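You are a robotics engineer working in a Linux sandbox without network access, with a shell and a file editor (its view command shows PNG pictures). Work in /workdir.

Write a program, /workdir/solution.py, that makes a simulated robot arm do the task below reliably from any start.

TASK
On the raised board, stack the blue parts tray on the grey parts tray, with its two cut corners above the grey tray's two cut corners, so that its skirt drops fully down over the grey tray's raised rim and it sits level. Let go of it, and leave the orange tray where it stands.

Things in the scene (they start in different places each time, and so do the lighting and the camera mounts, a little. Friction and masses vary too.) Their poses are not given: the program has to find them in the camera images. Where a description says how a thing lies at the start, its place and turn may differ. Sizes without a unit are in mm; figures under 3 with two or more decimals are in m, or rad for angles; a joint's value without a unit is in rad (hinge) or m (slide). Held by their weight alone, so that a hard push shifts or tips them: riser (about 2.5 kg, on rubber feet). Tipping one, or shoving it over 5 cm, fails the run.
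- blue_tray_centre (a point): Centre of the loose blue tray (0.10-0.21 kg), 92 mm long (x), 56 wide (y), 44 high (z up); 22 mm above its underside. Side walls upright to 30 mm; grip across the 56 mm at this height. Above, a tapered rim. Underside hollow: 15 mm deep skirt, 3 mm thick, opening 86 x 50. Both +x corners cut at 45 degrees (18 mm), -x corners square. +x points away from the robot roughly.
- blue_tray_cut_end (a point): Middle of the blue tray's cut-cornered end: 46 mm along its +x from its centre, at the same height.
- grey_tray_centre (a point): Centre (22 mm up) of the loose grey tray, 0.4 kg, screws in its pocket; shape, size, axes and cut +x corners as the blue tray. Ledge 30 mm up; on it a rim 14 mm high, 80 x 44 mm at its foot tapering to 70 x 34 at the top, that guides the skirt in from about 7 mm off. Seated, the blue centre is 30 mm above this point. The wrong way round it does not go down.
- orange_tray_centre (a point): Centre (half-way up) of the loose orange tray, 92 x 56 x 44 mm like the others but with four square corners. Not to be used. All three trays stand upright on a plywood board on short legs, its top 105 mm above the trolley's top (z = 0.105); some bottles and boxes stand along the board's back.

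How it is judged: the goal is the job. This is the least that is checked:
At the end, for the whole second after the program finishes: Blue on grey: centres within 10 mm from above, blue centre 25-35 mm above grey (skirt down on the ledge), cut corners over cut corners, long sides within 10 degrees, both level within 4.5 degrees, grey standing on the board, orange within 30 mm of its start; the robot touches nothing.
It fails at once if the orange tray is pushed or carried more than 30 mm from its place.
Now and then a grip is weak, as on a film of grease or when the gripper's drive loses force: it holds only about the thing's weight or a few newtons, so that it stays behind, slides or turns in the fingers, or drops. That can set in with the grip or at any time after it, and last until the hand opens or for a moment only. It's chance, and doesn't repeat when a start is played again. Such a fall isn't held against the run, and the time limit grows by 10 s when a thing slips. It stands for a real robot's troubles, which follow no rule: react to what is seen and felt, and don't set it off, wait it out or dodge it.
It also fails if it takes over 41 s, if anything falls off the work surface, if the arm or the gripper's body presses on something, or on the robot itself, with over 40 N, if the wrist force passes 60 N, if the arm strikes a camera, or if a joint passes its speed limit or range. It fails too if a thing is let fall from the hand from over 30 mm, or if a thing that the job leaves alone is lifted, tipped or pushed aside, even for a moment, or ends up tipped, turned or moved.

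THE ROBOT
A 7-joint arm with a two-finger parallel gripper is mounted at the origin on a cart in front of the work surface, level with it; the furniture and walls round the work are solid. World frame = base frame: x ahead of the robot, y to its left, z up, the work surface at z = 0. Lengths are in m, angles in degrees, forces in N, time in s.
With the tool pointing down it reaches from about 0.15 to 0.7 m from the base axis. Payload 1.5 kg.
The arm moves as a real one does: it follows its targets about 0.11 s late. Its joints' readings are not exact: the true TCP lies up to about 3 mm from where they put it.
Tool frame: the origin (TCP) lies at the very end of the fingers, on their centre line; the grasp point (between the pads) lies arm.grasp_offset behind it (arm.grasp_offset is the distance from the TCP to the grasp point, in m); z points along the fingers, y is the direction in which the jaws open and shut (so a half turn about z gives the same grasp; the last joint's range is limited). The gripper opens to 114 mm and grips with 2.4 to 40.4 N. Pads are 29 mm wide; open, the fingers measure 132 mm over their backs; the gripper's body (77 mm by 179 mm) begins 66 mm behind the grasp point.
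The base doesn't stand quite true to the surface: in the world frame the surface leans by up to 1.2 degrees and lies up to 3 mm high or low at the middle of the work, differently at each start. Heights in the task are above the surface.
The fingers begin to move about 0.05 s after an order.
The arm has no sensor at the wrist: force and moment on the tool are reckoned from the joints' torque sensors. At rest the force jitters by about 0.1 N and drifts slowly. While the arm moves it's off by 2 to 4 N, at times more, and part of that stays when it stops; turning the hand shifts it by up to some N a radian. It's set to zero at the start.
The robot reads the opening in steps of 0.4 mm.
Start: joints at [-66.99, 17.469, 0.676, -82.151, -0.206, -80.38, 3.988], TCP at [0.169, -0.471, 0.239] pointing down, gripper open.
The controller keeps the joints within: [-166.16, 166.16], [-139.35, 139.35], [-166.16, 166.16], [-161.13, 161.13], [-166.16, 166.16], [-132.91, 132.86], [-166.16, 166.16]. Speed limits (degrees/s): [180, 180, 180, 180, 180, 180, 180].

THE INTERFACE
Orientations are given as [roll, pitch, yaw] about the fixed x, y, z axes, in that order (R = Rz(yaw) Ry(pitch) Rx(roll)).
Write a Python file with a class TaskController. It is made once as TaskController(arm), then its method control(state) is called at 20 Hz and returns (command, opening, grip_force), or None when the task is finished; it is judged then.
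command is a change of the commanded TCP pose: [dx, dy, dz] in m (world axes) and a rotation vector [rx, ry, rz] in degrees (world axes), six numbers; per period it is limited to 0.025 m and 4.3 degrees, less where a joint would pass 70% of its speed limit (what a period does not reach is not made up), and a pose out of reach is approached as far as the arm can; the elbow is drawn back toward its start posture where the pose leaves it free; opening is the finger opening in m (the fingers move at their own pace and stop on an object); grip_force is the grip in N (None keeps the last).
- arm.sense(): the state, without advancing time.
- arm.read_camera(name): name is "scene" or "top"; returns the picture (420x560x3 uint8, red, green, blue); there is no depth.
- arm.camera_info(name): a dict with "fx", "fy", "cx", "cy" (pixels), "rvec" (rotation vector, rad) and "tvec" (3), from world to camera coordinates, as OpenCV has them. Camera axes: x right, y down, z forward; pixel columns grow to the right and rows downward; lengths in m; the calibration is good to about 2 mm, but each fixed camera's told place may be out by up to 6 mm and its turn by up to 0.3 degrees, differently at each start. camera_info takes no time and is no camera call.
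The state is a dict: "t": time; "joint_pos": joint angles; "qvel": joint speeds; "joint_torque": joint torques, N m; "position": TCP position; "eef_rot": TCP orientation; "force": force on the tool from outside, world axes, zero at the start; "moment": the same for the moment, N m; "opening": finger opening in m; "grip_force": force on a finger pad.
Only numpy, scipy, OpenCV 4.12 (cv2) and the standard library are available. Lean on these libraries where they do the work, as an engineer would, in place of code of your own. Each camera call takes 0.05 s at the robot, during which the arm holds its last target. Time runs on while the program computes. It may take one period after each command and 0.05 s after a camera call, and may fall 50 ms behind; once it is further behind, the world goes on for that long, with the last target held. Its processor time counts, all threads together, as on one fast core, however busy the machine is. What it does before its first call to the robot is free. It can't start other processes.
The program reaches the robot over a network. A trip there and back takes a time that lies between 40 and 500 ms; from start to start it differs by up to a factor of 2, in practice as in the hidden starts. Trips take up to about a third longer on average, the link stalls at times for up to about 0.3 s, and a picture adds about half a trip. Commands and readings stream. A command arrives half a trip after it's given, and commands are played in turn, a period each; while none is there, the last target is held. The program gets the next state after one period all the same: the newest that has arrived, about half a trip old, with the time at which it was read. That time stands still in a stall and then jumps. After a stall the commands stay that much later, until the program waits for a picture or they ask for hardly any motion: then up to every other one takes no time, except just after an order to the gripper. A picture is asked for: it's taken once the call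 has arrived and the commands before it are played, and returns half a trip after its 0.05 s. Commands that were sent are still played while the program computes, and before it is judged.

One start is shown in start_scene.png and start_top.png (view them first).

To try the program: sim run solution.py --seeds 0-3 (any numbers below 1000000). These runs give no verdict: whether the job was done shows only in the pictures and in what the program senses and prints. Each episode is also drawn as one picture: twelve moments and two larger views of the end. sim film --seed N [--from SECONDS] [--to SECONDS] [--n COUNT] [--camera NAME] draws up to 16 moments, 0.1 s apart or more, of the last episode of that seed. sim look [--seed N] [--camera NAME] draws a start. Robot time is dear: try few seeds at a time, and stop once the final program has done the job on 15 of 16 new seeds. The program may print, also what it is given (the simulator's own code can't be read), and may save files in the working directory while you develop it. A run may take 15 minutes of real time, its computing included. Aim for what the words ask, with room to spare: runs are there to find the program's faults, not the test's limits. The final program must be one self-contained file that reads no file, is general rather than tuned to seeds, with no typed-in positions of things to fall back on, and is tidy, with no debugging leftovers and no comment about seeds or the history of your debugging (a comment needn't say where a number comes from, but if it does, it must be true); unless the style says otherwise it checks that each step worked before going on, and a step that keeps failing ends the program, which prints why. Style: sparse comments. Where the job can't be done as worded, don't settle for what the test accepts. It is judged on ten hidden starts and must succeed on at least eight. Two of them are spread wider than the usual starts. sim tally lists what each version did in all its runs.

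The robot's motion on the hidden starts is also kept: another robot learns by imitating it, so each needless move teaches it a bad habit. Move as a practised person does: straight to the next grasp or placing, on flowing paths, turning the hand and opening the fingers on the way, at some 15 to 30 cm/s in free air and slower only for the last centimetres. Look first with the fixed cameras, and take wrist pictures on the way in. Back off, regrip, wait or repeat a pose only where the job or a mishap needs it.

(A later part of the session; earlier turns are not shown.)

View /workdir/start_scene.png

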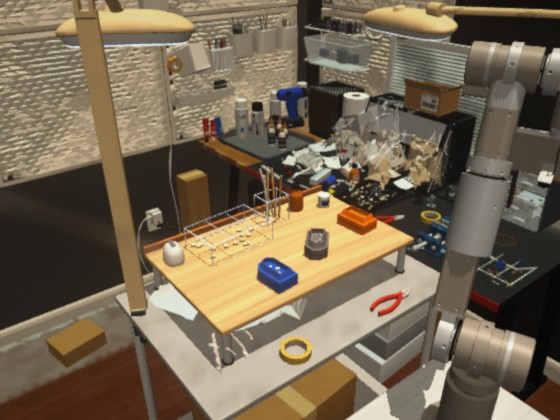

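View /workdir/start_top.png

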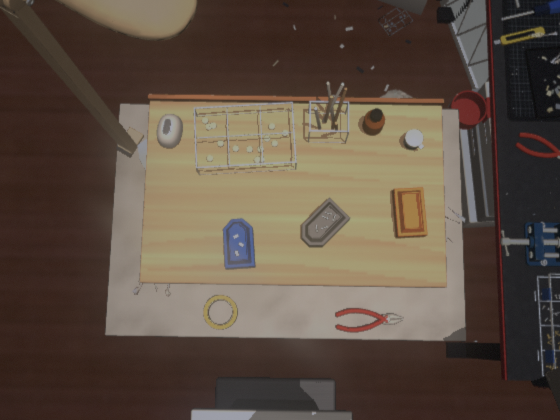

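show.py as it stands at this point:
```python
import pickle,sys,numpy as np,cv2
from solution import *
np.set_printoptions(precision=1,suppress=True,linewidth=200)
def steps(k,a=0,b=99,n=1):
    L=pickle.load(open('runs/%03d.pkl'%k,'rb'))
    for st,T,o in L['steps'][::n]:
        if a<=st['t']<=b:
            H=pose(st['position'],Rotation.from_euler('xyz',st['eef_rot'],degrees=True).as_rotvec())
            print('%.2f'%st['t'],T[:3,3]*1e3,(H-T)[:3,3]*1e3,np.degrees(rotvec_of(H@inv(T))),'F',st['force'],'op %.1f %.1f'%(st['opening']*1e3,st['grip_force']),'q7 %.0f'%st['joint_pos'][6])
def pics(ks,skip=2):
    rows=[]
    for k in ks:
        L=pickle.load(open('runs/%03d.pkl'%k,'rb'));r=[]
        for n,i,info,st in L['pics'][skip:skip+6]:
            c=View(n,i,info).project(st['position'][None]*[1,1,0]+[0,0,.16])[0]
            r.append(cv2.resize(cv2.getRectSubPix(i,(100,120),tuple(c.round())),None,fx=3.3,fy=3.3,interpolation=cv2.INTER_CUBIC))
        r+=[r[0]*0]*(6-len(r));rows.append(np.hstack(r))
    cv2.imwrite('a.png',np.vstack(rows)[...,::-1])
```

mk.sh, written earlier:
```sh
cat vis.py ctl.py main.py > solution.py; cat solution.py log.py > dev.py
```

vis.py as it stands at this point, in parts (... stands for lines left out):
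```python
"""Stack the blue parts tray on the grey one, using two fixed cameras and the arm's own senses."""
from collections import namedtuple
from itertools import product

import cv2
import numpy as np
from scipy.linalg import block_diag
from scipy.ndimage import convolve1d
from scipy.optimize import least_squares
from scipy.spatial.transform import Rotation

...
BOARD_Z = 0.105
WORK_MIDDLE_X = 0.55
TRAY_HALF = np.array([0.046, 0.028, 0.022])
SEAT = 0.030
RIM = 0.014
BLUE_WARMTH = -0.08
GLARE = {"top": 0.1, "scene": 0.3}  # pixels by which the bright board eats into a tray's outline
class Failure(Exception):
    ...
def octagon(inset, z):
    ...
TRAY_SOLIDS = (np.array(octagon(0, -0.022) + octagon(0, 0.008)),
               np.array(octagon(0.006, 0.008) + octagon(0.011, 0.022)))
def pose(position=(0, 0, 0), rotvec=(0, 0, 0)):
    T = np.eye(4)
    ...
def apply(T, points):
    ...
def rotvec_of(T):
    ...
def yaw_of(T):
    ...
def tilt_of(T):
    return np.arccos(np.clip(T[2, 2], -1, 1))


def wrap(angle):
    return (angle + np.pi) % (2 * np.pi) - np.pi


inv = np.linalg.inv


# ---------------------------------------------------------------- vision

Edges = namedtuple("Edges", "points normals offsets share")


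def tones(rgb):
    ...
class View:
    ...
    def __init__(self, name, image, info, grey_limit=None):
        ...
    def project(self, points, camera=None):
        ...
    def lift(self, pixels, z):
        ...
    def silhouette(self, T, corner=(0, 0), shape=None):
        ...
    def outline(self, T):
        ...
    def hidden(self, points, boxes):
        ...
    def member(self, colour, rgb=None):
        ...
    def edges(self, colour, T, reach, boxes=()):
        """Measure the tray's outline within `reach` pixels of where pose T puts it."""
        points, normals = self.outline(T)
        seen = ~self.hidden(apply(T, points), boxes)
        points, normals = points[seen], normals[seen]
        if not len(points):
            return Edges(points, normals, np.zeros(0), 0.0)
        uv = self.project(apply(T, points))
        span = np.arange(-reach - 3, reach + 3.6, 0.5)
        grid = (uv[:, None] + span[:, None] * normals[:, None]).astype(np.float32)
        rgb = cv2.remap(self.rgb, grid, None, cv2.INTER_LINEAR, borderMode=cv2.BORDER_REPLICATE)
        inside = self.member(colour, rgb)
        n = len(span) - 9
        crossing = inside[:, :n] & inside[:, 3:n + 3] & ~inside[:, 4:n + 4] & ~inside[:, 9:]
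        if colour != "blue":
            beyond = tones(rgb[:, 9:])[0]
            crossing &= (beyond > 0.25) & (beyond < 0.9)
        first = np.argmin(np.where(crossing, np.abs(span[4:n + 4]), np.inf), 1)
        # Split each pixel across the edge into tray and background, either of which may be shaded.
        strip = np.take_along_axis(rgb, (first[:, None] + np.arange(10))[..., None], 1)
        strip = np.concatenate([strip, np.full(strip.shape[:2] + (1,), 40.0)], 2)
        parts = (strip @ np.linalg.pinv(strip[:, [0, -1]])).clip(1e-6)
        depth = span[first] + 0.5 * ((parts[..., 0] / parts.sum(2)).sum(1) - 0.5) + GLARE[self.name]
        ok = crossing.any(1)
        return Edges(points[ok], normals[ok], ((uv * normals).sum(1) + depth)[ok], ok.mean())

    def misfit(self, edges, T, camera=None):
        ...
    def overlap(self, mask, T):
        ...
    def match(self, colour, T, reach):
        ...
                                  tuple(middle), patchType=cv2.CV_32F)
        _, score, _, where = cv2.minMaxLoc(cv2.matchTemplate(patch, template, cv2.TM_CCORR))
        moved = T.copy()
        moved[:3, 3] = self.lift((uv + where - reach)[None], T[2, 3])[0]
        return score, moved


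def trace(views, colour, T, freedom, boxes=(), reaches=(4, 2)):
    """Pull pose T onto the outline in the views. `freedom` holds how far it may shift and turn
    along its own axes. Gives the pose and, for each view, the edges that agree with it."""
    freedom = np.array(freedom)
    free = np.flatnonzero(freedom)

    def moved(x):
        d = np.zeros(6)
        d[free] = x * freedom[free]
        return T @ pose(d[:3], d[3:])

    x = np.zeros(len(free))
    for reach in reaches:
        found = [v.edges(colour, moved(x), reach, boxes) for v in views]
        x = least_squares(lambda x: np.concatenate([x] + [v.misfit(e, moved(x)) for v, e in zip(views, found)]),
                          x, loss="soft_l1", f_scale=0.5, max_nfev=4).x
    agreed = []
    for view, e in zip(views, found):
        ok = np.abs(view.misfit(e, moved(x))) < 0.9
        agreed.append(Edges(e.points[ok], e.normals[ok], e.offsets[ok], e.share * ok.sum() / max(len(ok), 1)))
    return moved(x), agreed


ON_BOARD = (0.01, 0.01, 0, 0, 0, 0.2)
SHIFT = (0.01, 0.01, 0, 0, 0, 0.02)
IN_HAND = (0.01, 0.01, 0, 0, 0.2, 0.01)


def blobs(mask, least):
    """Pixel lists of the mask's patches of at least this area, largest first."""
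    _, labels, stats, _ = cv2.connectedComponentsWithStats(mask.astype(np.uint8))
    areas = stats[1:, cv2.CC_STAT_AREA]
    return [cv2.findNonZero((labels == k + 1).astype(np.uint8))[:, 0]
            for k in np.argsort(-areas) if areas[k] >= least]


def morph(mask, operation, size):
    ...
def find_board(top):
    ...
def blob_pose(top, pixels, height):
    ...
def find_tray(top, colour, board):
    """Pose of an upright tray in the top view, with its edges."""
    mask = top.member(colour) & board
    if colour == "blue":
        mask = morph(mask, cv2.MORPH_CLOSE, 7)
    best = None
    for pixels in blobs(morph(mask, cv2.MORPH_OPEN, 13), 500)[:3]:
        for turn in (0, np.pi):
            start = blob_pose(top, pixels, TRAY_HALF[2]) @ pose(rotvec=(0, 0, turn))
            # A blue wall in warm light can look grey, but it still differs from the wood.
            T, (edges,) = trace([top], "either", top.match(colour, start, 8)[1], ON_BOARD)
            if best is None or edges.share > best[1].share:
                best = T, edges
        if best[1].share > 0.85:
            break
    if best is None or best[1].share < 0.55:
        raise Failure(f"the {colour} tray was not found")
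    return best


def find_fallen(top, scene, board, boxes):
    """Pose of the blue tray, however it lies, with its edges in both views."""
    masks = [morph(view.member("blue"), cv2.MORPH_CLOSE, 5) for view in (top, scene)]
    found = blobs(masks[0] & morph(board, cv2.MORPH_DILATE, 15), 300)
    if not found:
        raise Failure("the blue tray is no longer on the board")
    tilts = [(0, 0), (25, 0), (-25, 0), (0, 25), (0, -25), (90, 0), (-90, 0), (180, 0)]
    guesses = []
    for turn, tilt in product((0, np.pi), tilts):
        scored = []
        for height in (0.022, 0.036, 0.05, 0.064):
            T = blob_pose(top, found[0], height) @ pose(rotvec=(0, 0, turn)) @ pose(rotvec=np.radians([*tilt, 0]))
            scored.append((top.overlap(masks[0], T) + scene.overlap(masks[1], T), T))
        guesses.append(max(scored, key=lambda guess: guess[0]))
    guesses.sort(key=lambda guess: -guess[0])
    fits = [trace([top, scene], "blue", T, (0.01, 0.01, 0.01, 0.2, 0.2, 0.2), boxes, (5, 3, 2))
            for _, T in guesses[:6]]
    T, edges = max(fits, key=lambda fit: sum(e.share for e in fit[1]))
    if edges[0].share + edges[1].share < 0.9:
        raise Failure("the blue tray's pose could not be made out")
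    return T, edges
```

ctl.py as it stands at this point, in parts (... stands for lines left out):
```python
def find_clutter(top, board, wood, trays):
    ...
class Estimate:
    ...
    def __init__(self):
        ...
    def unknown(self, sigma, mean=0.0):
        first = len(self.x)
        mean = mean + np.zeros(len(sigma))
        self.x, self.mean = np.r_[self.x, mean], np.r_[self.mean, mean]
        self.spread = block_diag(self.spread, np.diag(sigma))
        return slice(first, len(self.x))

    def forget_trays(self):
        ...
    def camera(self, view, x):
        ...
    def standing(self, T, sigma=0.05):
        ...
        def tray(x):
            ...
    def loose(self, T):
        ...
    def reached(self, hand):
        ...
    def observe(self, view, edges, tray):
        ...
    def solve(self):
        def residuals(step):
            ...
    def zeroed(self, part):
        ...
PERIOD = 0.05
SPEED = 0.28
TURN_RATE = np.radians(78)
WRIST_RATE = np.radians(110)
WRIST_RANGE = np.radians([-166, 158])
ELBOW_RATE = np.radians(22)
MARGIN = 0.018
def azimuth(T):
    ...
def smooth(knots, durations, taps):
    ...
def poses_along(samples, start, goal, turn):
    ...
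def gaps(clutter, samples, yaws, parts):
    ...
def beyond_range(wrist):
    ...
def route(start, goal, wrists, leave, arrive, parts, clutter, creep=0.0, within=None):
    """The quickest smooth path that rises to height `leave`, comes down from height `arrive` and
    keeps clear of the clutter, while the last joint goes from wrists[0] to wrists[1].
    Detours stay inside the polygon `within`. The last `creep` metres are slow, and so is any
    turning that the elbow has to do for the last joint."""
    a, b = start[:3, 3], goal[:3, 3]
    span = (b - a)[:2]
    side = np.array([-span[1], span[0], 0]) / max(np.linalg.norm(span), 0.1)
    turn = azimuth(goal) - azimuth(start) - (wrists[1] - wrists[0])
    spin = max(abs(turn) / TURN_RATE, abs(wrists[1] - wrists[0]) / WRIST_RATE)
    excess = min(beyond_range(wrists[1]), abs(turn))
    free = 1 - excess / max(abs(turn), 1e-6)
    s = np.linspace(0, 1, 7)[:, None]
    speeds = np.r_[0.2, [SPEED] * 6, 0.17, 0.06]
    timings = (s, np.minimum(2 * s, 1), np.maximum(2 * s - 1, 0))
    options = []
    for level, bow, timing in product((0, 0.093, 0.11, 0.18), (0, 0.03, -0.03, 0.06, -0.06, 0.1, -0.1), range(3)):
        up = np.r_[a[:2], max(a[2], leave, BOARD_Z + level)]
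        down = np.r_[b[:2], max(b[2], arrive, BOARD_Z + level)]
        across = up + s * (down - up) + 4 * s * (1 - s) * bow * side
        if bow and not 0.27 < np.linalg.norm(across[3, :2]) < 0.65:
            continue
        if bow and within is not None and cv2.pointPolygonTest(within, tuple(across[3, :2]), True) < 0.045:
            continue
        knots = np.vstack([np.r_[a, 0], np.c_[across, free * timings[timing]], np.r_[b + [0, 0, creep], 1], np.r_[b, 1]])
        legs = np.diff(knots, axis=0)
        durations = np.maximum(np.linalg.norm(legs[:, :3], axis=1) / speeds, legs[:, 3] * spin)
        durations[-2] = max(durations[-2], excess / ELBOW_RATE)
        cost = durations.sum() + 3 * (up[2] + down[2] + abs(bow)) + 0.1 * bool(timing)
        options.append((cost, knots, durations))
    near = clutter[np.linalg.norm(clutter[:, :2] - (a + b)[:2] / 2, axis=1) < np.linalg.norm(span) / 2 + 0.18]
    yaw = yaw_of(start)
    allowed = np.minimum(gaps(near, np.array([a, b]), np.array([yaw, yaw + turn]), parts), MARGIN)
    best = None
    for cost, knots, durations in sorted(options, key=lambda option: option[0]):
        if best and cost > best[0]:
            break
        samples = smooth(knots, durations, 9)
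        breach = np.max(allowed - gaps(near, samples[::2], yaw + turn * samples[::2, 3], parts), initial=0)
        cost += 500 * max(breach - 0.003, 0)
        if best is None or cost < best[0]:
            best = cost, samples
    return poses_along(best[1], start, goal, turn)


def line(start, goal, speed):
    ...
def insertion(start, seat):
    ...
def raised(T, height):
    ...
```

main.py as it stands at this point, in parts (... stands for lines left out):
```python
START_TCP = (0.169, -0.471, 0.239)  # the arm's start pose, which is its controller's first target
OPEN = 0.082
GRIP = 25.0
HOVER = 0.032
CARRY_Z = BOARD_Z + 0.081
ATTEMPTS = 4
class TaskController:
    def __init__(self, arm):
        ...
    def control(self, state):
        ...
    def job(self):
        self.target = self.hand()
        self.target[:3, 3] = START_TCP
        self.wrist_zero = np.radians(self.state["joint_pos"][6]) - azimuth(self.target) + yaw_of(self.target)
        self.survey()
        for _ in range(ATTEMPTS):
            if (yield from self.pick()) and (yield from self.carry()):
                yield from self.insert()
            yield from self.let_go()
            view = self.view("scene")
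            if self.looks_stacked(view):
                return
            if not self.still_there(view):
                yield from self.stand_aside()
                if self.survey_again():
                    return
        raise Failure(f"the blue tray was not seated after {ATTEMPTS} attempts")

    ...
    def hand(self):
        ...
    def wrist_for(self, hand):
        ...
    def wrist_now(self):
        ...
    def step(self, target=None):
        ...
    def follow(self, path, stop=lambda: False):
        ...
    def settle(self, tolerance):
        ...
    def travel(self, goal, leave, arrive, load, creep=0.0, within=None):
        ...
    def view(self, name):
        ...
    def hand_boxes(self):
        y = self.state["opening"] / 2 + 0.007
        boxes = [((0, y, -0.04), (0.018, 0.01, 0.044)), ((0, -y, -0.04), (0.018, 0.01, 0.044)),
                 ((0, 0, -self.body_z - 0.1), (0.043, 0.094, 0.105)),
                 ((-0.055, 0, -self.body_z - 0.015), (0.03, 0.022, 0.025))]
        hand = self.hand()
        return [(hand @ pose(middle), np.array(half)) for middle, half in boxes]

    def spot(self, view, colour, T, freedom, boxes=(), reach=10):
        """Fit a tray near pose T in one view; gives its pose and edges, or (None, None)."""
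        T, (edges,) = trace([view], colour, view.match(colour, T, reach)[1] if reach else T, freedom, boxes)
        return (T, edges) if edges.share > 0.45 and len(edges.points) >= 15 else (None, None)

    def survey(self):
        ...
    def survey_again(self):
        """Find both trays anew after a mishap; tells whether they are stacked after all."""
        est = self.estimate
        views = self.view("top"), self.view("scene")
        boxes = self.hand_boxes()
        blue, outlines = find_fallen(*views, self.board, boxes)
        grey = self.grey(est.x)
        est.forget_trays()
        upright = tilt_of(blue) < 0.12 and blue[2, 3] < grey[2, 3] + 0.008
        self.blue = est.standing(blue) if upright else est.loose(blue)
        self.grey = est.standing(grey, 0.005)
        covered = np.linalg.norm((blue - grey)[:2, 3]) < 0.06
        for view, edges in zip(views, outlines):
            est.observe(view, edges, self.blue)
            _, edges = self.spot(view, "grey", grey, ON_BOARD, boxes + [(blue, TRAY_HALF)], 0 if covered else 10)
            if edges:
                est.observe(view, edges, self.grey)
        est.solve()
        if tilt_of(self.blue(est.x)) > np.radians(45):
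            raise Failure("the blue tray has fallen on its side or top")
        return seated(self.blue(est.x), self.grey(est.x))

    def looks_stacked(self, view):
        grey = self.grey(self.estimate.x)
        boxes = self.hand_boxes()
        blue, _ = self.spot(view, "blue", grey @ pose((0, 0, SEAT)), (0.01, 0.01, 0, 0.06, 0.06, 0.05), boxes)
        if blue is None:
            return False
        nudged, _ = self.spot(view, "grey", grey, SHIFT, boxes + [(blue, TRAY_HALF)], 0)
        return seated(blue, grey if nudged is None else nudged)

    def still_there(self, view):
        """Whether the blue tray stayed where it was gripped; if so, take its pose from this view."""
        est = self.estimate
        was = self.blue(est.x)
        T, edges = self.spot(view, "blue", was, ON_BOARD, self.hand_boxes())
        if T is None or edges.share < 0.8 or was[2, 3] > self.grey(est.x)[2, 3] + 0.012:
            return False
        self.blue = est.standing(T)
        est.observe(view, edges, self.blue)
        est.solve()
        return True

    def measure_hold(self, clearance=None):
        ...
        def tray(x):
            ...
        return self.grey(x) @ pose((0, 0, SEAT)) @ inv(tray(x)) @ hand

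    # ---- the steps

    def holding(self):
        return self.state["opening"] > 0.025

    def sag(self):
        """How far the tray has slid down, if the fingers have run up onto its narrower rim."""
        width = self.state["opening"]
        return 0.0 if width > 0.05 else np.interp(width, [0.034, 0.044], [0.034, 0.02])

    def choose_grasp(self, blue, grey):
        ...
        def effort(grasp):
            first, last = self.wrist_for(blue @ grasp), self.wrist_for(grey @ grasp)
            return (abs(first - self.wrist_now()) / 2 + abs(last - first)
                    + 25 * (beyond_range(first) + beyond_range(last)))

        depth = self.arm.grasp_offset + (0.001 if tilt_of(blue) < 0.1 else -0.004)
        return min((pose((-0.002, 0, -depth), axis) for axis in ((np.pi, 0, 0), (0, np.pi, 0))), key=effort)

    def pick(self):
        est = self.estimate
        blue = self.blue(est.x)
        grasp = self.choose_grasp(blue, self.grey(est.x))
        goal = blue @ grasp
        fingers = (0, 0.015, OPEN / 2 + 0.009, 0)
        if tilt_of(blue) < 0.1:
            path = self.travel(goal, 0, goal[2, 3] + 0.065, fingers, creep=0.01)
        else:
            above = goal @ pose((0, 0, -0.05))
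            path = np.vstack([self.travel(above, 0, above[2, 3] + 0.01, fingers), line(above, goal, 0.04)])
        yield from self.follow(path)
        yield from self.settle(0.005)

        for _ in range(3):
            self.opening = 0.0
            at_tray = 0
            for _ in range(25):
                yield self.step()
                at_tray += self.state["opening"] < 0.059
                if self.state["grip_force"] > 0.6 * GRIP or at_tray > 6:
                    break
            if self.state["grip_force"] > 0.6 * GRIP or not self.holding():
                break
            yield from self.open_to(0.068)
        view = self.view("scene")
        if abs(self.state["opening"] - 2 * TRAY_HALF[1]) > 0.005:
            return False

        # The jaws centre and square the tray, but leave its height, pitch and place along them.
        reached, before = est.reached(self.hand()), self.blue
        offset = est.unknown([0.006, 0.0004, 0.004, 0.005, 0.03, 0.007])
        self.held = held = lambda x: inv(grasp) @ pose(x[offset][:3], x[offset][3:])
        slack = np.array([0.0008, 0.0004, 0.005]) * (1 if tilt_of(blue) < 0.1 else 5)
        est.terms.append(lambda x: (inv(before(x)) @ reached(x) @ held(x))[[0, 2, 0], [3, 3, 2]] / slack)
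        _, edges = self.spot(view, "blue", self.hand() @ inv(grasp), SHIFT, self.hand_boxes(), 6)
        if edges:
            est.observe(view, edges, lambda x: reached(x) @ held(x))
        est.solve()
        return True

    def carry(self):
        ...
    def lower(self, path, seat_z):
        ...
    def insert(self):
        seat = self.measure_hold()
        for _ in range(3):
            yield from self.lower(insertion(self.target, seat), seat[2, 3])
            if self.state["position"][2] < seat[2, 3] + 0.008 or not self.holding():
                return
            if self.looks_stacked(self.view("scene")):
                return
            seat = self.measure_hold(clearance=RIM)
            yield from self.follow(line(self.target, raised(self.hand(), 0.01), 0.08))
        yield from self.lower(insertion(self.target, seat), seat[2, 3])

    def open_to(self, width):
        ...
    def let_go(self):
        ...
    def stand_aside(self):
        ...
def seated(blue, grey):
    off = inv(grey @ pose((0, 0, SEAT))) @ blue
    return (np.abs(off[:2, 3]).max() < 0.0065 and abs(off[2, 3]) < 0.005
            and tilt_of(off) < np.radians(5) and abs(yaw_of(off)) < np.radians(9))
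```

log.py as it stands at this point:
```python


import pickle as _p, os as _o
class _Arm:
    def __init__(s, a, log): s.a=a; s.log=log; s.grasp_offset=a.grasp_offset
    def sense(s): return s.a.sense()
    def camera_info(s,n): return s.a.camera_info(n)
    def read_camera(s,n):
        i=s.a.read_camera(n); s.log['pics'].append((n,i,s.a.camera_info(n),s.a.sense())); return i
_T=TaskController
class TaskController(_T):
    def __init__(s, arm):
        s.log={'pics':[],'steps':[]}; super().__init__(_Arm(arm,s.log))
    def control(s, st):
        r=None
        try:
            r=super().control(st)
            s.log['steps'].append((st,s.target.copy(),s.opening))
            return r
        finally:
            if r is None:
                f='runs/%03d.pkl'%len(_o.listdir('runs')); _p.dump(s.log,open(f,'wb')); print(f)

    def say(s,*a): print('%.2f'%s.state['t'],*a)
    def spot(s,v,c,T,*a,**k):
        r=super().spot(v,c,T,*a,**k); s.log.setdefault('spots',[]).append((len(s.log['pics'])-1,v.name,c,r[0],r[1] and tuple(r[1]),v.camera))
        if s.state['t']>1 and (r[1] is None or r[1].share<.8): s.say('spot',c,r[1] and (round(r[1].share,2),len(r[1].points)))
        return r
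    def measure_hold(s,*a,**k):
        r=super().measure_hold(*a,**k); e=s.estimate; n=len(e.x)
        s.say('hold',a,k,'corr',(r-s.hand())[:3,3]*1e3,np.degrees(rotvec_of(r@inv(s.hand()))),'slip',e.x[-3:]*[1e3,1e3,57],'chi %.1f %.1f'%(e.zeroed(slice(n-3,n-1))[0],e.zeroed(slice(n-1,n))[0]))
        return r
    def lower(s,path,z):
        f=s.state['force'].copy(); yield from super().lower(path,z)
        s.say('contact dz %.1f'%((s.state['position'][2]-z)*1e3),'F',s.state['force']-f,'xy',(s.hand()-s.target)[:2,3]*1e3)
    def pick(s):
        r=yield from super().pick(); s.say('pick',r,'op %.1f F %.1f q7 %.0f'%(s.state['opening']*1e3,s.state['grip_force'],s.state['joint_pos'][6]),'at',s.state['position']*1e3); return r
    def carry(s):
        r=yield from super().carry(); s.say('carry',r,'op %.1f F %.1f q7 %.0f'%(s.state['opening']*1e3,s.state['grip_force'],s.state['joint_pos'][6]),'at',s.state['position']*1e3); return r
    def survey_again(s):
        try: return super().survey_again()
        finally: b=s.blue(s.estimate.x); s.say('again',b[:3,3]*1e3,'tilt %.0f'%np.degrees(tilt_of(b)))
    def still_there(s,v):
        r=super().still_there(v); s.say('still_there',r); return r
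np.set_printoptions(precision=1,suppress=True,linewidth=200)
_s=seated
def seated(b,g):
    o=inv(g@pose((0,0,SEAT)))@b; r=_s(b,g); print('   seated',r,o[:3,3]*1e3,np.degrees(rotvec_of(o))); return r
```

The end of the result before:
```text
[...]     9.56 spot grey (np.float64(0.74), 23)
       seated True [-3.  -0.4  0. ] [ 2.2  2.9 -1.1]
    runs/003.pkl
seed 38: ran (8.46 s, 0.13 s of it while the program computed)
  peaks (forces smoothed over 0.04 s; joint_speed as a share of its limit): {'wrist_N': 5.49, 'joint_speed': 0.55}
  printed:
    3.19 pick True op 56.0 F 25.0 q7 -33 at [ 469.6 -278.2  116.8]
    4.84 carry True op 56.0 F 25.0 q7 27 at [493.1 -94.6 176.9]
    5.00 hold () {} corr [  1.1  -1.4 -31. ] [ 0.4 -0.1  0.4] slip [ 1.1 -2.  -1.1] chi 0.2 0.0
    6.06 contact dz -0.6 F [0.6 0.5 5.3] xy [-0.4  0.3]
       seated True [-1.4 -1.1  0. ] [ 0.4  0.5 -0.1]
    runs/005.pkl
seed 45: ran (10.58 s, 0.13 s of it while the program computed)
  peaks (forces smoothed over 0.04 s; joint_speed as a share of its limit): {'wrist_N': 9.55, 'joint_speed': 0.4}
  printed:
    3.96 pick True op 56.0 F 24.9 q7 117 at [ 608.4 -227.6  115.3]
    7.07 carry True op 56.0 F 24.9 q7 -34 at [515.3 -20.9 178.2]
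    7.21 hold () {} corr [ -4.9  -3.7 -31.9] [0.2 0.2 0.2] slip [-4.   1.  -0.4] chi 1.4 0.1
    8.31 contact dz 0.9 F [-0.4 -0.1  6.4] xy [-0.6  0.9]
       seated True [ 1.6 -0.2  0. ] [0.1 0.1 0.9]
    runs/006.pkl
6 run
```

```bash
cd /workdir; cat >> show.py <<'E'
def spots(ks):
    rows=[]
    for k in ks:
        L=pickle.load(open('runs/%03d.pkl'%k,'rb'));r=[]
        for j,(n,i,info,st) in enumerate(L['pics']):
            if j<2: continue
            S=[s for s in L['spots'] if s[0]==j and s[3] is not None and s[1]==n];v=View(n,i,info)
            if S: v.camera=S[0][5]
            c=v.project(S[0][3][None,:3,3] if S else st['position'][None]*[1,1,0]+[0,0,.16])[0].round()
            im=cv2.resize(cv2.getRectSubPix(i,(71,71),tuple(c)),None,fx=4.5,fy=4.5,interpolation=cv2.INTER_CUBIC)
            f=lambda p:tuple(np.round((p-c+35.5)*4.5-.5).astype(int))
            for col in('blue','grey'):
              for s in sorted([s for s in S if s[2]==col],key=lambda s:-s[4][3])[:1]:
                T,e=s[3],Edges(*s[4])
                for p in v.project(apply(T,v.outline(T)[0])): cv2.circle(im,f(p),1,(255,0,0),-1)
                for p in v.project(apply(T,e.points))-e.normals*v.misfit(e,T)[:,None]: cv2.circle(im,f(p),1,(0,255,0),-1)
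            r.append(im)
        rows+=r+[r[0]*0]*(-len(r)%3)
    rows+=[rows[0]*0]*(-len(rows)%6)
    cv2.imwrite('a.png',np.vstack([np.hstack(rows[i:i+6]) for i in range(0,len(rows),6)])[...,::-1])
E
python3 -c "
from show import *
spots([2,4,3,5,6,7]);steps(7,3.3,6.1)"; ls pics | tail -8
```

View /workdir/a.png

```bash
cd /workdir; sim film --seed 17 --from 3.7 --to 5.3 --n 16 --camera scene
```

```text
3.30 [ 636.  -209.5  114.7] [-0.2  0.4  0.4] [ 0.  -0.5 -0.2] F [-0.2 -3.1  1.8] op 82.1 0.0 q7 -42
3.34 [ 636.  -209.5  114.7] [-0.5  0.4  0. ] [ 0.1 -0.4 -0.2] F [-0.6 -3.2  1.7] op 80.7 0.0 q7 -42
3.39 [ 636.  -209.5  114.7] [-0.8  0.5 -0.4] [ 0.1 -0.4 -0.2] F [-0.2 -3.5  2.8] op 76.8 0.0 q7 -42
3.44 [ 636.  -209.5  114.7] [-1.2  0.6 -0.9] [ 0.1 -0.3 -0.2] F [-0.9 -2.9  2.9] op 71.4 0.9 q7 -42
3.50 [ 636.  -209.5  114.7] [-1.  -0.1 -1. ] [-0.  -0.4 -0.2] F [ 1.  -4.9  3. ] op 65.3 0.2 q7 -42
3.54 [ 636.  -209.5  114.7] [-1.6 -0.  -1.2] [ 0.  -0.3 -0.3] F [ 0.5 -5.7  2.2] op 60.7 0.0 q7 -42
3.59 [ 636.  -209.5  114.9] [-1.6  0.1 -1.5] [ 0.  -0.3 -0.2] F [ 0.2 -5.2  3. ] op 56.0 25.0 q7 -42
3.86 [ 636.  -209.5  115.8] [-1.5  0.6 -2.3] [ 0.1 -0.2 -0.2] F [ 0.5 -5.3  1.7] op 56.0 10.8 q7 -43
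3.91 [ 636.  -209.5  118. ] [-1.4  0.6 -4.5] [ 0.1 -0.2 -0.2] F [ 0.3 -4.9  1.4] op 56.0 10.7 q7 -43
3.95 [ 636.  -209.5  122. ] [-1.4  0.6 -8.5] [ 0.1 -0.2 -0.1] F [ 0.6 -5.3  1. ] op 56.0 10.7 q7 -43
4.01 [ 636.  -209.5  128. ] [ -1.3   0.7 -14.2] [ 0.1 -0.3 -0.2] F [ 0.1 -4.7  0.3] op 56.0 10.7 q7 -43
4.05 [ 636.  -209.5  135.8] [ -1.2   0.8 -21.3] [ 0.2 -0.3 -0.2] F [ 0.3 -4.6 -0.9] op 56.0 10.7 q7 -43
4.10 [ 636.  -209.5  144.9] [ -1.   1. -29.] [ 0.2 -0.2 -0.2] F [-0.4 -3.9 -2.1] op 56.0 10.7 q7 -43
4.15 [ 636.  -209.5  154.7] [ -0.9   1.  -36.4] [ 0.2 -0.2 -0.2] F [-0.6 -4.1 -2.5] op 56.0 10.7 q7 -43
4.21 [ 635.8 -209.5  164.6] [ -0.5   1.1 -41.9] [ 0.3 -0.1 -0.1] F [-0.4 -3.6 -2. ] op 56.0 10.7 q7 -43
4.25 [ 634.9 -209.6  173.9] [  0.4   1.2 -46. ] [ 0.3 -0.   0. ] F [-1.1 -2.4 -1.6] op 56.0 10.7 q7 -43
4.30 [ 632.5 -209.8  182.2] [  2.9   1.3 -45.9] [ 0.3 -0.   0.5] F [-0.8 -3.7 -1.7] op 52.1 0.0 q7 -43
4.36 [ 631.4 -209.9  183.1] [  4.6   1.2 -35.5] [ 0.2 -0.1  0.7] F [-0.1 -3.2  0. ] op 38.9 0.0 q7 -43
4.40 [ 628.4 -210.2  185.9] [  7.9   1.7 -30.1] [ 0.3 -0.2  1.3] F [-0.5 -3.9 -0.6] op 29.6 0.0 q7 -44
4.45 [ 624.3 -210.5  189.7] [ 11.7   3.  -24.4] [ 0.3 -0.3  2. ] F [-1.7 -4.   0.3] op 18.2 0.0 q7 -44
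4.50 [ 621.3 -210.7  192.5] [ 14.    4.1 -19.5] [ 0.4 -0.4  2.4] F [-1.1 -2.1  0.7] op 7.5 0.0 q7 -43
4.56 [ 620.3 -210.8  193.4] [ 12.6   3.6 -14.9] [ 0.3 -0.4  2.2] F [-0.3 -2.7  0.4] op 2.1 0.0 q7 -43
4.60 [ 620.3 -210.8  193.4] [ 10.2   2.9 -11.3] [ 0.3 -0.4  1.6] F [-0.8 -3.2 -0.4] op 1.1 0.0 q7 -43
4.65 [ 620.3 -210.8  193.4] [ 7.7  1.4 -6.6] [ 0.1 -0.6  1. ] F [-1.5 -2.8 -1.2] op 0.4 0.0 q7 -43
4.71 [ 620.3 -210.8  193.4] [ 3.2  0.5 -2.3] [ 0.1 -0.5  0.3] F [-1.5 -4.   0.4] op 0.4 0.0 q7 -42
4.75 [ 620.3 -210.8  193.4] [ 0.4  0.3 -0.7] [ 0.1 -0.3  0. ] F [-2.1 -2.7 -0.4] op 0.4 0.0 q7 -42
4.80 [ 620.3 -210.8  193.4] [ 0.3 -0.  -0. ] [ 0.1 -0.4 -0.1] F [-0.2 -3.8 -0.9] op 0.4 0.0 q7 -42
4.85 [ 620.3 -210.8  193.4] [ 0.6  0.1 -0.1] [ 0.1 -0.5 -0.2] F [ 0.1 -3.2 -1.1] op 0.4 0.0 q7 -42
4.91 [ 620.3 -210.8  193.4] [ 0.9  0.3 -0.4] [ 0.1 -0.6 -0.2] F [-0.1 -3.2 -1.1] op 0.4 0.0 q7 -42
4.95 [ 620.3 -210.8  193.4] [ 0.4  0.4 -0.5] [ 0.1 -0.5 -0.3] F [-0.7 -2.9 -0.6] op 1.8 0.0 q7 -42
5.01 [ 620.3 -210.8  193.4] [ 0.2  0.4 -0.5] [ 0.1 -0.5 -0.3] F [-0.7 -3.  -0.6] op 6.8 0.0 q7 -42
5.05 [ 620.3 -210.8  193.4] [ 0.2  0.3 -0.5] [ 0.  -0.5 -0.3] F [-0.6 -3.  -0.9] op 11.1 0.0 q7 -42
5.10 [ 620.3 -210.8  193.4] [-0.1  0.4 -0.5] [ 0.1 -0.5 -0.3] F [-1.  -2.2 -0.2] op 16.4 0.0 q7 -42
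5.16 [ 620.3 -210.8  193.4] [-0.2  0.4 -0.6] [ 0.  -0.5 -0.2] F [-0.8 -2.5 -0.5] op 22.8 0.0 q7 -42
5.21 [ 620.3 -210.8  193.4] [-0.4  0.5 -0.6] [ 0.  -0.4 -0.2] F [-1.1 -2.6 -0.1] op 28.6 0.0 q7 -42
5.26 [ 620.3 -210.8  193.4] [-0.6  0.5 -0.6] [ 0.  -0.4 -0.2] F [-1.4 -3.1 -0.5] op 34.3 0.0 q7 -42
5.31 [ 620.3 -210.8  193.4] [-0.8  0.5 -0.6] [ 0.  -0.4 -0.2] F [-1.3 -3.  -0.9] op 39.6 0.0 q7 -42
5.36 [ 620.3 -210.8  193.4] [-1.   0.6 -0.6] [ 0.  -0.4 -0.2] F [-1.4 -2.8 -0.6] op 45.3 0.0 q7 -42
5.41 [ 620.3 -210.8  193.4] [-1.2  0.6 -0.7] [ 0.  -0.4 -0.2] F [-1.  -2.8 -0.1] op 51.1 0.0 q7 -42
5.46 [ 620.3 -210.8  193.4] [-1.4  0.7 -0.7] [ 0.  -0.3 -0.2] F [-1.3 -3.2 -0.2] op 56.8 0.0 q7 -43
5.50 [ 620.3 -210.8  194.2] [-1.5  0.7 -1.4] [ 0.1 -0.3 -0.2] F [-1.4 -3.3 -0.5] op 61.4 0.0 q7 -43
5.55 [ 620.3 -210.8  196.6] [-1.4  0.7 -3.6] [ 0.  -0.4 -0.2] F [-2.2 -3.4 -0.6] op 67.1 0.0 q7 -43
5.60 [ 620.3 -210.8  200.3] [-1.2  0.6 -6.9] [ 0.  -0.4 -0.2] F [-2.1 -3.4 -0.3] op 72.8 0.0 q7 -43
5.65 [ 620.3 -210.8  203.4] [-1.1  0.5 -9.5] [ 0.  -0.4 -0.2] F [-1.2 -3.4 -0.6] op 78.2 0.0 q7 -43
5.70 [ 620.3 -210.8  204.8] [-1.1  0.5 -9.9] [ 0.  -0.4 -0.2] F [-1.5 -3.1 -0.1] op 80.7 0.0 q7 -43
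5.76 [ 620.3 -210.8  205. ] [-1.   0.5 -7.7] [ 0.  -0.4 -0.2] F [-1.5 -2.  -1.2] op 81.8 0.0 q7 -43
5.80 [ 620. -211.  205.] [-0.5  0.5 -5.4] [ 0.  -0.5 -0.2] F [-1.2 -1.8 -0.9] op 81.8 0.0 q7 -43
6.00 [ 619.  -211.6  205.1] [0.9 1.  0.1] [ 0.  -0.5 -0.1] F [-0.4 -1.9 -0.1] op 82.1 0.0 q7 -43
6.05 [ 616.3 -213.1  205.3] [3.5 2.6 0. ] [ 0.  -0.5  0.2] F [-0.5 -1.3  0.1] op 82.1 0.0 q7 -43
6.10 [ 611.5 -215.9  205.7] [ 8.3  5.4 -0.3] [ 0.  -0.5  0.7] F [-0.7 -1.3 -0.2] op 82.1 0.0 q7 -43
look_36.png
look_37.png
look_4.png
look_5.png
look_6.png
look_7.png
look_8.png
look_9.png
```

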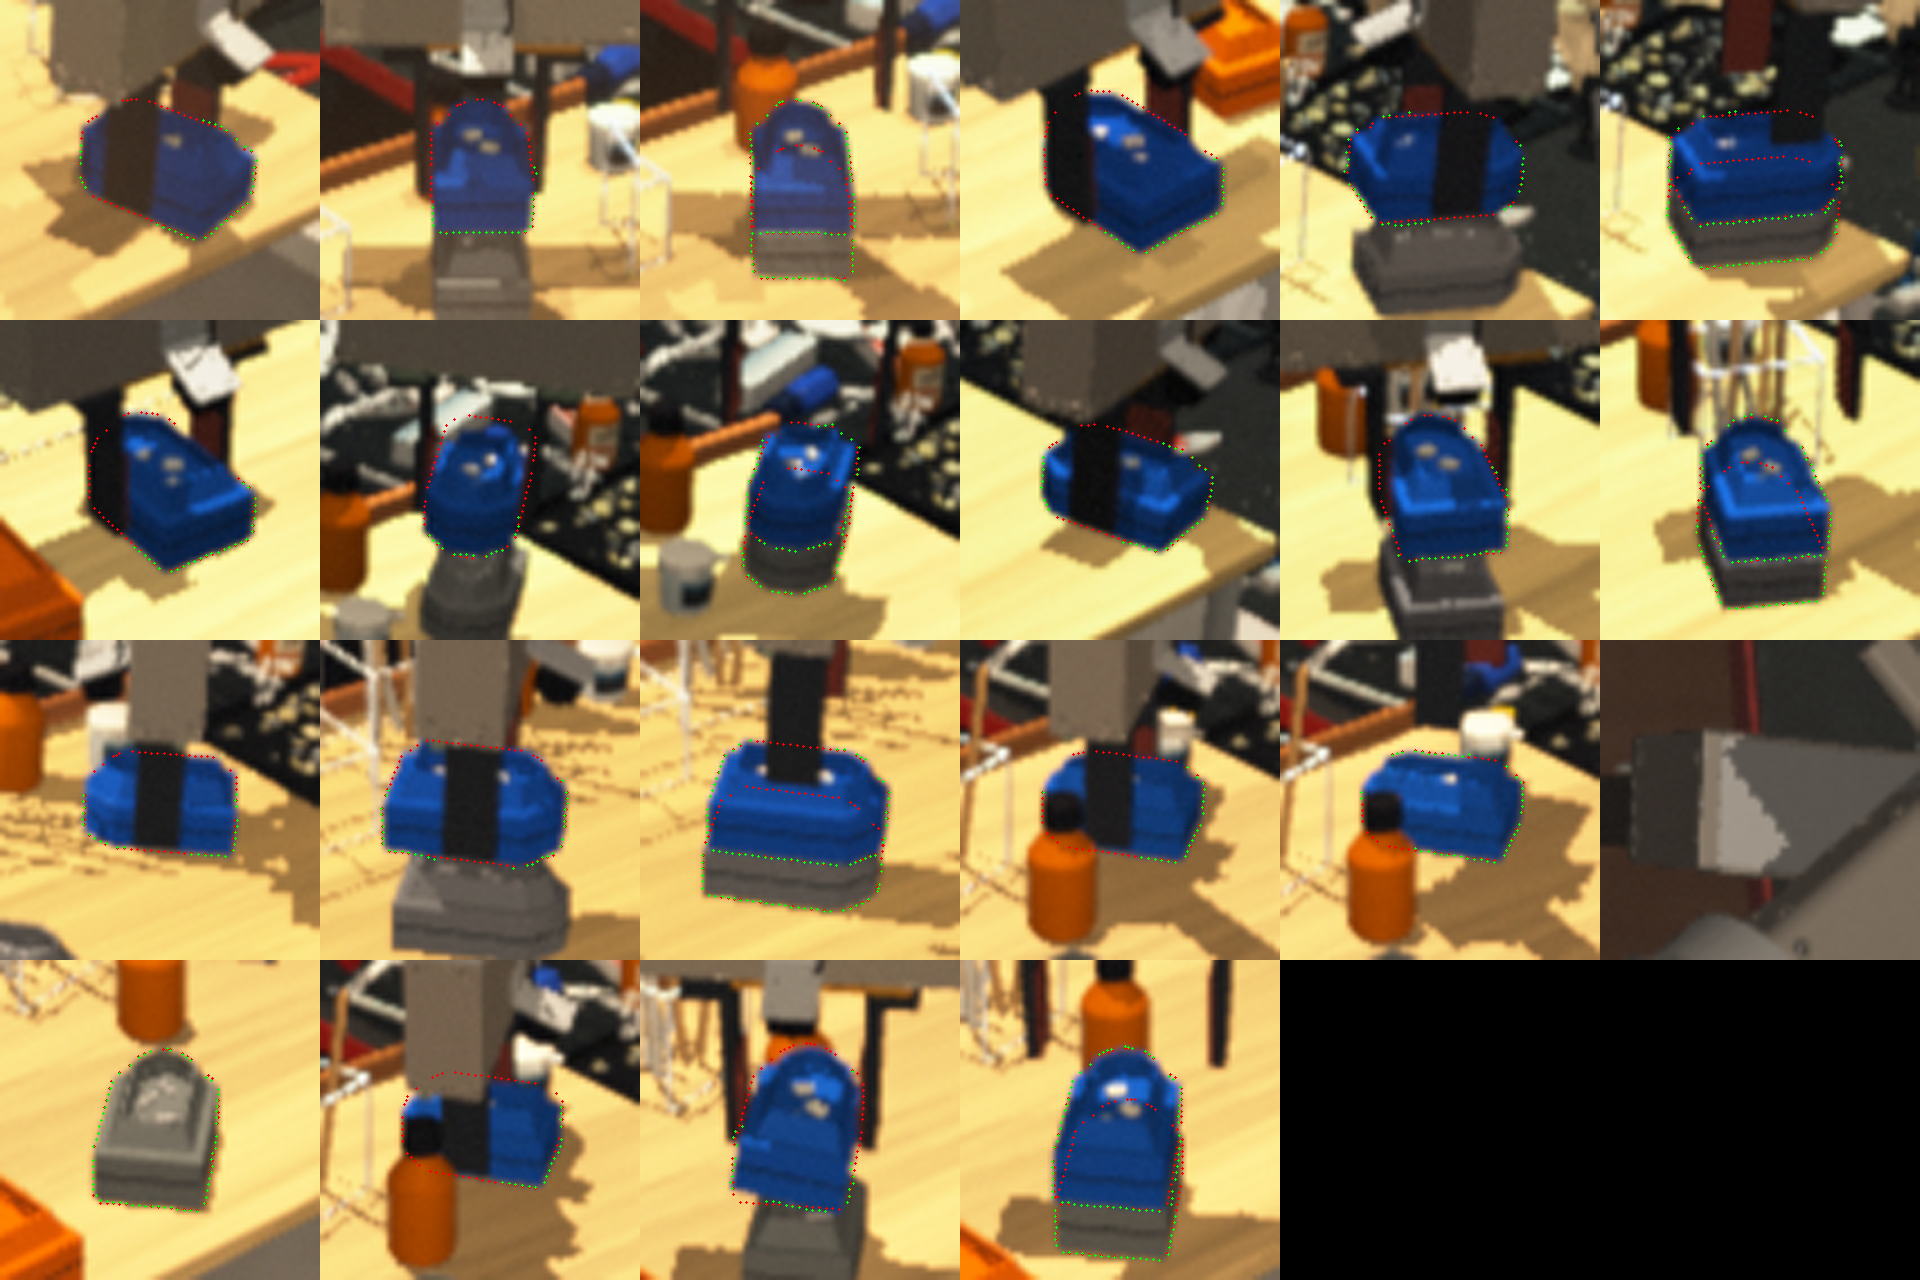

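```text
picture: /workdir/pics/part_0_17.png
```

```bash
cd /workdir; python3 - <<'E'
s=open('vis.py').read()
s=s.replace('''def trace(views, colour, T,''','''def trace(views, colours, T,''').replace("found = [v.edges(colour, moved(x), reach, boxes) for v in views]","found = [v.edges(colour, moved(x), reach, boxes) for v, colour in zip(views, colours)]").replace('trace([top], "either",','trace([top], ["either"],')
a=s.index('def find_fallen');
s=s[:a]+'''def find_fallen(top, scene, board, grey, boxes):
    """Pose of the blue tray, however it lies, with its edges in both views."""
    masks = [morph(view.member("blue"), cv2.MORPH_CLOSE, 5) for view in (top, scene)]
    found = blobs(masks[0] & morph(board, cv2.MORPH_DILATE, 15), 300)
    if not found:
        raise Failure("the blue tray is no longer on the board")
    starts = [blob_pose(top, found[0], height) for height in (0.022, 0.036, 0.05, 0.064)]
    colours = ["either" if np.linalg.norm((starts[0] - grey)[:2, 3]) > 0.09 else "blue", "blue"]

    def guess(turn, tilt):
        poses = [T @ pose(rotvec=(0, 0, turn)) @ pose(rotvec=np.radians([*tilt, 0])) for T in starts]
        return max(((top.overlap(masks[0], T) + scene.overlap(masks[1], T), T) for T in poses), key=first)

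    def fit(T, freedom, bonus):
        T, edges = trace([top, scene], colours, T, freedom, boxes, (5, 3, 2))
        return edges[0].share + edges[1].share + bonus, T, edges

    tilts = [(0, 0), (25, 0), (-25, 0), (0, 25), (0, -25), (90, 0), (-90, 0), (180, 0)]
    guesses = [guess(turn, tilt) for tilt, turn in product(tilts, (0, np.pi))]
    fits = [fit(T, LEVEL, 0.12) for _, T in guesses[:2]]
    if max(fits, key=first)[0] < 2:
        fits += [fit(T, FREE, 0) for _, T in sorted(guesses, key=first)[-6:]]
    score, T, edges = max(fits, key=first)
    if score < 1:
        raise Failure("the blue tray's pose could not be made out")
    return T, edges
'''
s=s.replace("IN_HAND = (0.01, 0.01, 0, 0, 0.2, 0.01)\n","IN_HAND = (0.01, 0.01, 0, 0, 0.2, 0.01)\nSTACKED = (0.01, 0.01, 0, 0.06, 0.06, 0.05)\nLEVEL = (0.01, 0.01, 0.01, 0, 0, 0.2)\nFREE = (0.01, 0.01, 0.01, 0.2, 0.2, 0.2)\n")
s=s.replace("inv = np.linalg.inv\n","inv = np.linalg.inv\nfirst = itemgetter(0)\n").replace("from itertools import product\n","from itertools import product\nfrom operator import itemgetter\n")
s=s.replace("first = np.argmin(np.where","nearest = np.argmin(np.where").replace("(first[:, None]","(nearest[:, None]").replace("span[first]","span[nearest]")
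open('vis.py','w').write(s)
s=open('ctl.py').read()
s=s.replace("        first = len(self.x)\n","").replace("slice(first, len(self.x))","slice(len(self.x) - len(sigma), len(self.x))").replace("key=lambda option: option[0]","key=first")
open('ctl.py','w').write(s)

s=open('main.py').read()
s=s.replace("trace([view], colour,","trace([view], [colour],").replace("len(edges.points) >= 15","len(edges.points) >= 12")
s=s.replace('''        blue, outlines = find_fallen(*views, self.board, boxes)
        grey = self.grey(est.x)
''','''        grey = self.grey(est.x)
        blue, outlines = find_fallen(*views, self.board, grey, boxes)
''').replace("(0.01, 0.01, 0, 0.06, 0.06, 0.05)","STACKED").replace("edges.share < 0.8 or was","edges.share < 0.65 or was").replace("np.radians(5)","np.radians(6)")
s=s.replace('''/ 2 + 0.007
        boxes = [((0, y, -0.04), (0.018, 0.01, 0.044)), ((0, -y, -0.04), (0.018, 0.01, 0.044)),''','''/ 2 + 0.006
        boxes = [((0, y, -0.04), (0.018, 0.0065, 0.044)), ((0, -y, -0.04), (0.018, 0.0065, 0.044)),''')
s=s.replace('''            if (yield from self.pick()) and (yield from self.carry()):
''','''            grasp = yield from self.approach()
            if (yield from self.take(grasp)):
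''')
s=s.replace("    def pick(self):\n",'    def approach(self):\n        """Bring the open fingers round the blue tray; gives the hand\'s pose in the tray\'s frame."""\n')
a=s.index("\n        for _ in range(3):\n            self.opening = 0.0");b=s.index('    def lower(')
s=s[:a]+'''        return grasp

    def close(self):
        self.opening = 0.0
        at_tray = 0
        for _ in range(25):
            yield self.step()
            at_tray += self.state["opening"] < 0.059
            if not self.weak() or at_tray > 5:
                return

    def take(self, grasp):
        """Grip the tray and carry it to just above the grey one; False if it is missed or lost.
        A grip that is felt to be weak before the tray is up is renewed."""
        start = self.target
        for renewals_left in (2, 1, 0):
            yield from self.close()
            if abs(self.state["opening"] - 2 * TRAY_HALF[1]) > 0.005:
                return False
            if not (self.weak() and renewals_left):
                self.measure_grip(grasp)
                path = self.carry_path(0)
                if (yield from self.follow(path[:5], lambda: self.weak() and renewals_left)):
                    return (yield from self.carry(path[5:]))
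                yield from self.follow(line(self.target, start, 0.1))
                yield from self.settle(0.003)
            yield from self.open_to(0.068)

    def carry_path(self, sag):
        x = self.estimate.x
        seat = self.grey(x) @ pose((0, 0, SEAT)) @ inv(self.held(x))
        leave = max(CARRY_Z, self.blue(x)[2, 3] + 0.025)
        return self.travel(raised(seat, HOVER + sag), leave + sag, CARRY_Z + sag,
                           (0, 0.048, 0.037, -0.01 - sag), within=self.board_outline)

    def carry(self, path):
        """Follow the path, and go on higher if the tray slides down; False if it drops."""
        sag = 0.0
        while not (yield from self.follow(path, lambda: self.sag() > sag + 0.008 or not self.holding())):
            if not self.holding():
                return False
            sag = self.sag()
            path = self.carry_path(sag)
        yield from self.settle(0.003)
        return self.holding()

'''+s[b:]
s=s.replace('''    def measure_hold(''','''    def measure_grip(self, grasp):
        """Learn where the tray sits in the hand. The jaws centre and square it, but leave its
        height, its pitch and its place along them as they were."""
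        est = self.estimate
        view = self.view("scene")
        reached, before = est.reached(self.hand()), self.blue
        offset = est.unknown([0.006, 0.0004, 0.004, 0.005, 0.03, 0.007])
        self.held = held = lambda x: inv(grasp) @ pose(x[offset][:3], x[offset][3:])
        slack = np.array([0.0008, 0.0004, 0.005]) * (1 if tilt_of(before(est.x)) < 0.1 else 5)
        est.terms.append(lambda x: (inv(before(x)) @ reached(x) @ held(x))[[0, 2, 0], [3, 3, 2]] / slack)
        _, edges = self.spot(view, "blue", self.hand() @ inv(grasp), SHIFT, self.hand_boxes(), 6)
        if edges:
            est.observe(view, edges, lambda x: reached(x) @ held(x))
        est.solve()

    def measure_hold(''')
s=s.replace('''    def sag(self):''','''    def weak(self):
        return self.state["grip_force"] < 0.7 * GRIP

    def sag(self):''')
open('main.py','w').write(s)

s=open('log.py').read()
s=s.replace("def pick(s):\n        r=yield from super().pick(); s.say('pick',r,","def close(s):\n        r=yield from super().close(); s.say('close',").replace("def carry(s):\n        r=yield from super().carry()","def carry(s,p):\n        r=yield from super().carry(p)")
open('log.py','w').write(s)
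E
cat > inj.py <<'E'
_U=TaskController
class TaskController(_U):
    done=False
    def carry(s,p):
        if MODE=='drop' and not s.done:
            s.done=True
            k=int(len(p)*np.random.default_rng().uniform(.25,.95)); s.say('DROP at',k,len(p))
            yield from s.follow(p[:k]); s.opening=.064
            yield from s.follow(p[k:k+3]); s.opening=0.
            p=np.vstack([p[k+3:],[p[-1]]*8])
        return (yield from super().carry(p))
    def measure_grip(s,g):
        super().measure_grip(g)
        if MODE=='slip' and not s.done:
            s.done=True; r=np.random.default_rng(); d=(r.uniform(-.004,.004),0,r.uniform(0,.012)); a=r.uniform(-.35,.35); h=s.held
            s.say('FAKE',np.array(d)*1e3,np.degrees(a)); s.held=lambda x:h(x)@pose(d,(0,a,0))
    def measure_hold(s,*a,**k):
        r=super().measure_hold(*a,**k)
        if MODE=='miss' and not s.done:
            s.done=True; t=np.random.default_rng().uniform(0,6.3); d=np.array([np.cos(t),np.sin(t),0])*.014; s.say('MISS',d*1e3); r=pose(d)@r
        return r
E
cat >> mk.sh <<'E'
for m in drop slip miss; do (cat dev.py; echo "MODE='$m'"; cat inj.py) > dev_$m.py; done
E
sh mk.sh; sim run dev_drop.py --seeds 0,3,7,25 | grep -v -e 'spot'
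```

```text
seed 0: ran (18.72 s, 0.26 s of it while the program computed)
  peaks (forces smoothed over 0.04 s; joint_speed as a share of its limit): {'wrist_N': 8.15, 'joint_speed': 0.42}
  printed:
    4.19 close op 56.0 F 25.0 q7 8 at [514.6 138.2 115.6]
    4.62 DROP at 11 41
    5.93 carry False op 13.2 F 0.0 q7 -49 at [504.7 -70.  187.5]
    7.12 still_there False
       seated False [228.1 207.9 -30. ] [  0.    0.  -49.8]
    9.45 again [475.3  55.2 129.2] tilt 1
    12.82 close op 56.0 F 25.0 q7 -8 at [472.   54.7 115.6]
    15.01 carry True op 56.0 F 25.0 q7 -86 at [ 596.8 -229.8  173.8]
    15.16 hold () {} corr [  1.3  -3.7 -30.5] [-0.3  0.4 -0.2] slip [-3.  -2.5  0.2] chi 3.8 0.0
    16.26 contact dz -0.1 F [-0.2  1.7  7.4] xy [-0.6 -0.2]
       seated True [ 4.   2.1 -0. ] [-0.6  0.2 -0.1]
    runs/009.pkl
seed 3: ran (18.42 s, 0.29 s of it while the program computed)
  peaks (forces smoothed over 0.04 s; joint_speed as a share of its limit): {'wrist_N': 9.0, 'joint_speed': 0.34}
  printed:
    3.29 close op 56.0 F 24.9 q7 29 at [ 480.6 -190.7  111.8]
    3.72 DROP at 13 30
    5.08 carry False op 21.8 F 0.0 q7 52 at [524.1  28.  186.8]
    6.36 still_there False
       seated False [  73.2 -111.9  -10.9] [-0.8 28.4  5.1]
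    9.16 again [513.4 -76.5 144.4] tilt 28
    13.31 close op 56.0 F 25.0 q7 29 at [508.7 -72.8 138.3]
    14.83 carry True op 56.0 F 25.0 q7 53 at [531.2  59.4 181.3]
    15.00 hold () {} corr [  1.2  -1.3 -32.6] [-0.  -0.2  0.5] slip [-0.9 -1.7  1.5] chi 0.6 0.3
    16.00 contact dz 2.1 F [ 0.8 -1.1  7.8] xy [-0.5  0.3]
       seated True [ 0.8 -0.6 -0. ] [0.8 0.5 0.8]
    runs/010.pkl
seed 7: ran (10.28 s, 0.26 s of it while the program computed)
  peaks (forces smoothed over 0.04 s; joint_speed as a share of its limit): {'wrist_N': 2.64, 'joint_speed': 0.21}
  printed:
    4.04 close op 56.0 F 25.0 q7 12 at [522.6  88.9 113.6]
    4.43 DROP at 15 29
    5.88 carry False op 18.9 F 0.0 q7 -7 at [ 470.  -136.8  178.3]
    7.12 still_there False
    8.80 again [460.3 -81.9 138.4] tilt 52
    Stopped: the blue tray has fallen on its side or top
    runs/008.pkl
seed 25: ran (17.96 s, 0.21 s of it while the program computed)
  peaks (forces smoothed over 0.04 s; joint_speed as a share of its limit): {'wrist_N': 9.8, 'joint_speed': 0.35}
  printed:
    4.41 close op 56.0 F 25.0 q7 30 at [482.3 192.  112.6]
    4.83 DROP at 18 38
    6.42 carry False op 21.8 F 0.0 q7 -31 at [ 486.8 -108.8  188.1]
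    7.59 still_there False
       seated False [ 76.  174.5 -30. ] [ -0.   -0.  -18.6]
    9.57 again [465.8  12.8 127.3] tilt 1
    12.58 close op 56.0 F 25.0 q7 -4 at [462.7  11.5 114. ]
    14.30 carry True op 56.0 F 25.0 q7 -46 at [ 484.6 -175.8  177.1]
    14.47 hold () {} corr [ -0.5  -4.8 -30.2] [ 0.1  0.3 -0.4] slip [ 1.6 -2.5 -0.6] chi 2.2 0.1
    15.57 contact dz -0.5 F [0.3 0.6 6.8] xy [-0.6 -0.2]
       seated True [-1.5  3.7 -0. ] [-0.4  0.2  2.3]
    runs/011.pkl
seed 0 drawn, picture: /workdir/pics/film_37_0.png
seed 3 drawn, picture: /workdir/pics/film_37_3.png
seed 7 drawn, picture: /workdir/pics/film_37_7.png
seed 25 drawn, picture: /workdir/pics/film_37_25.png
4 run
```

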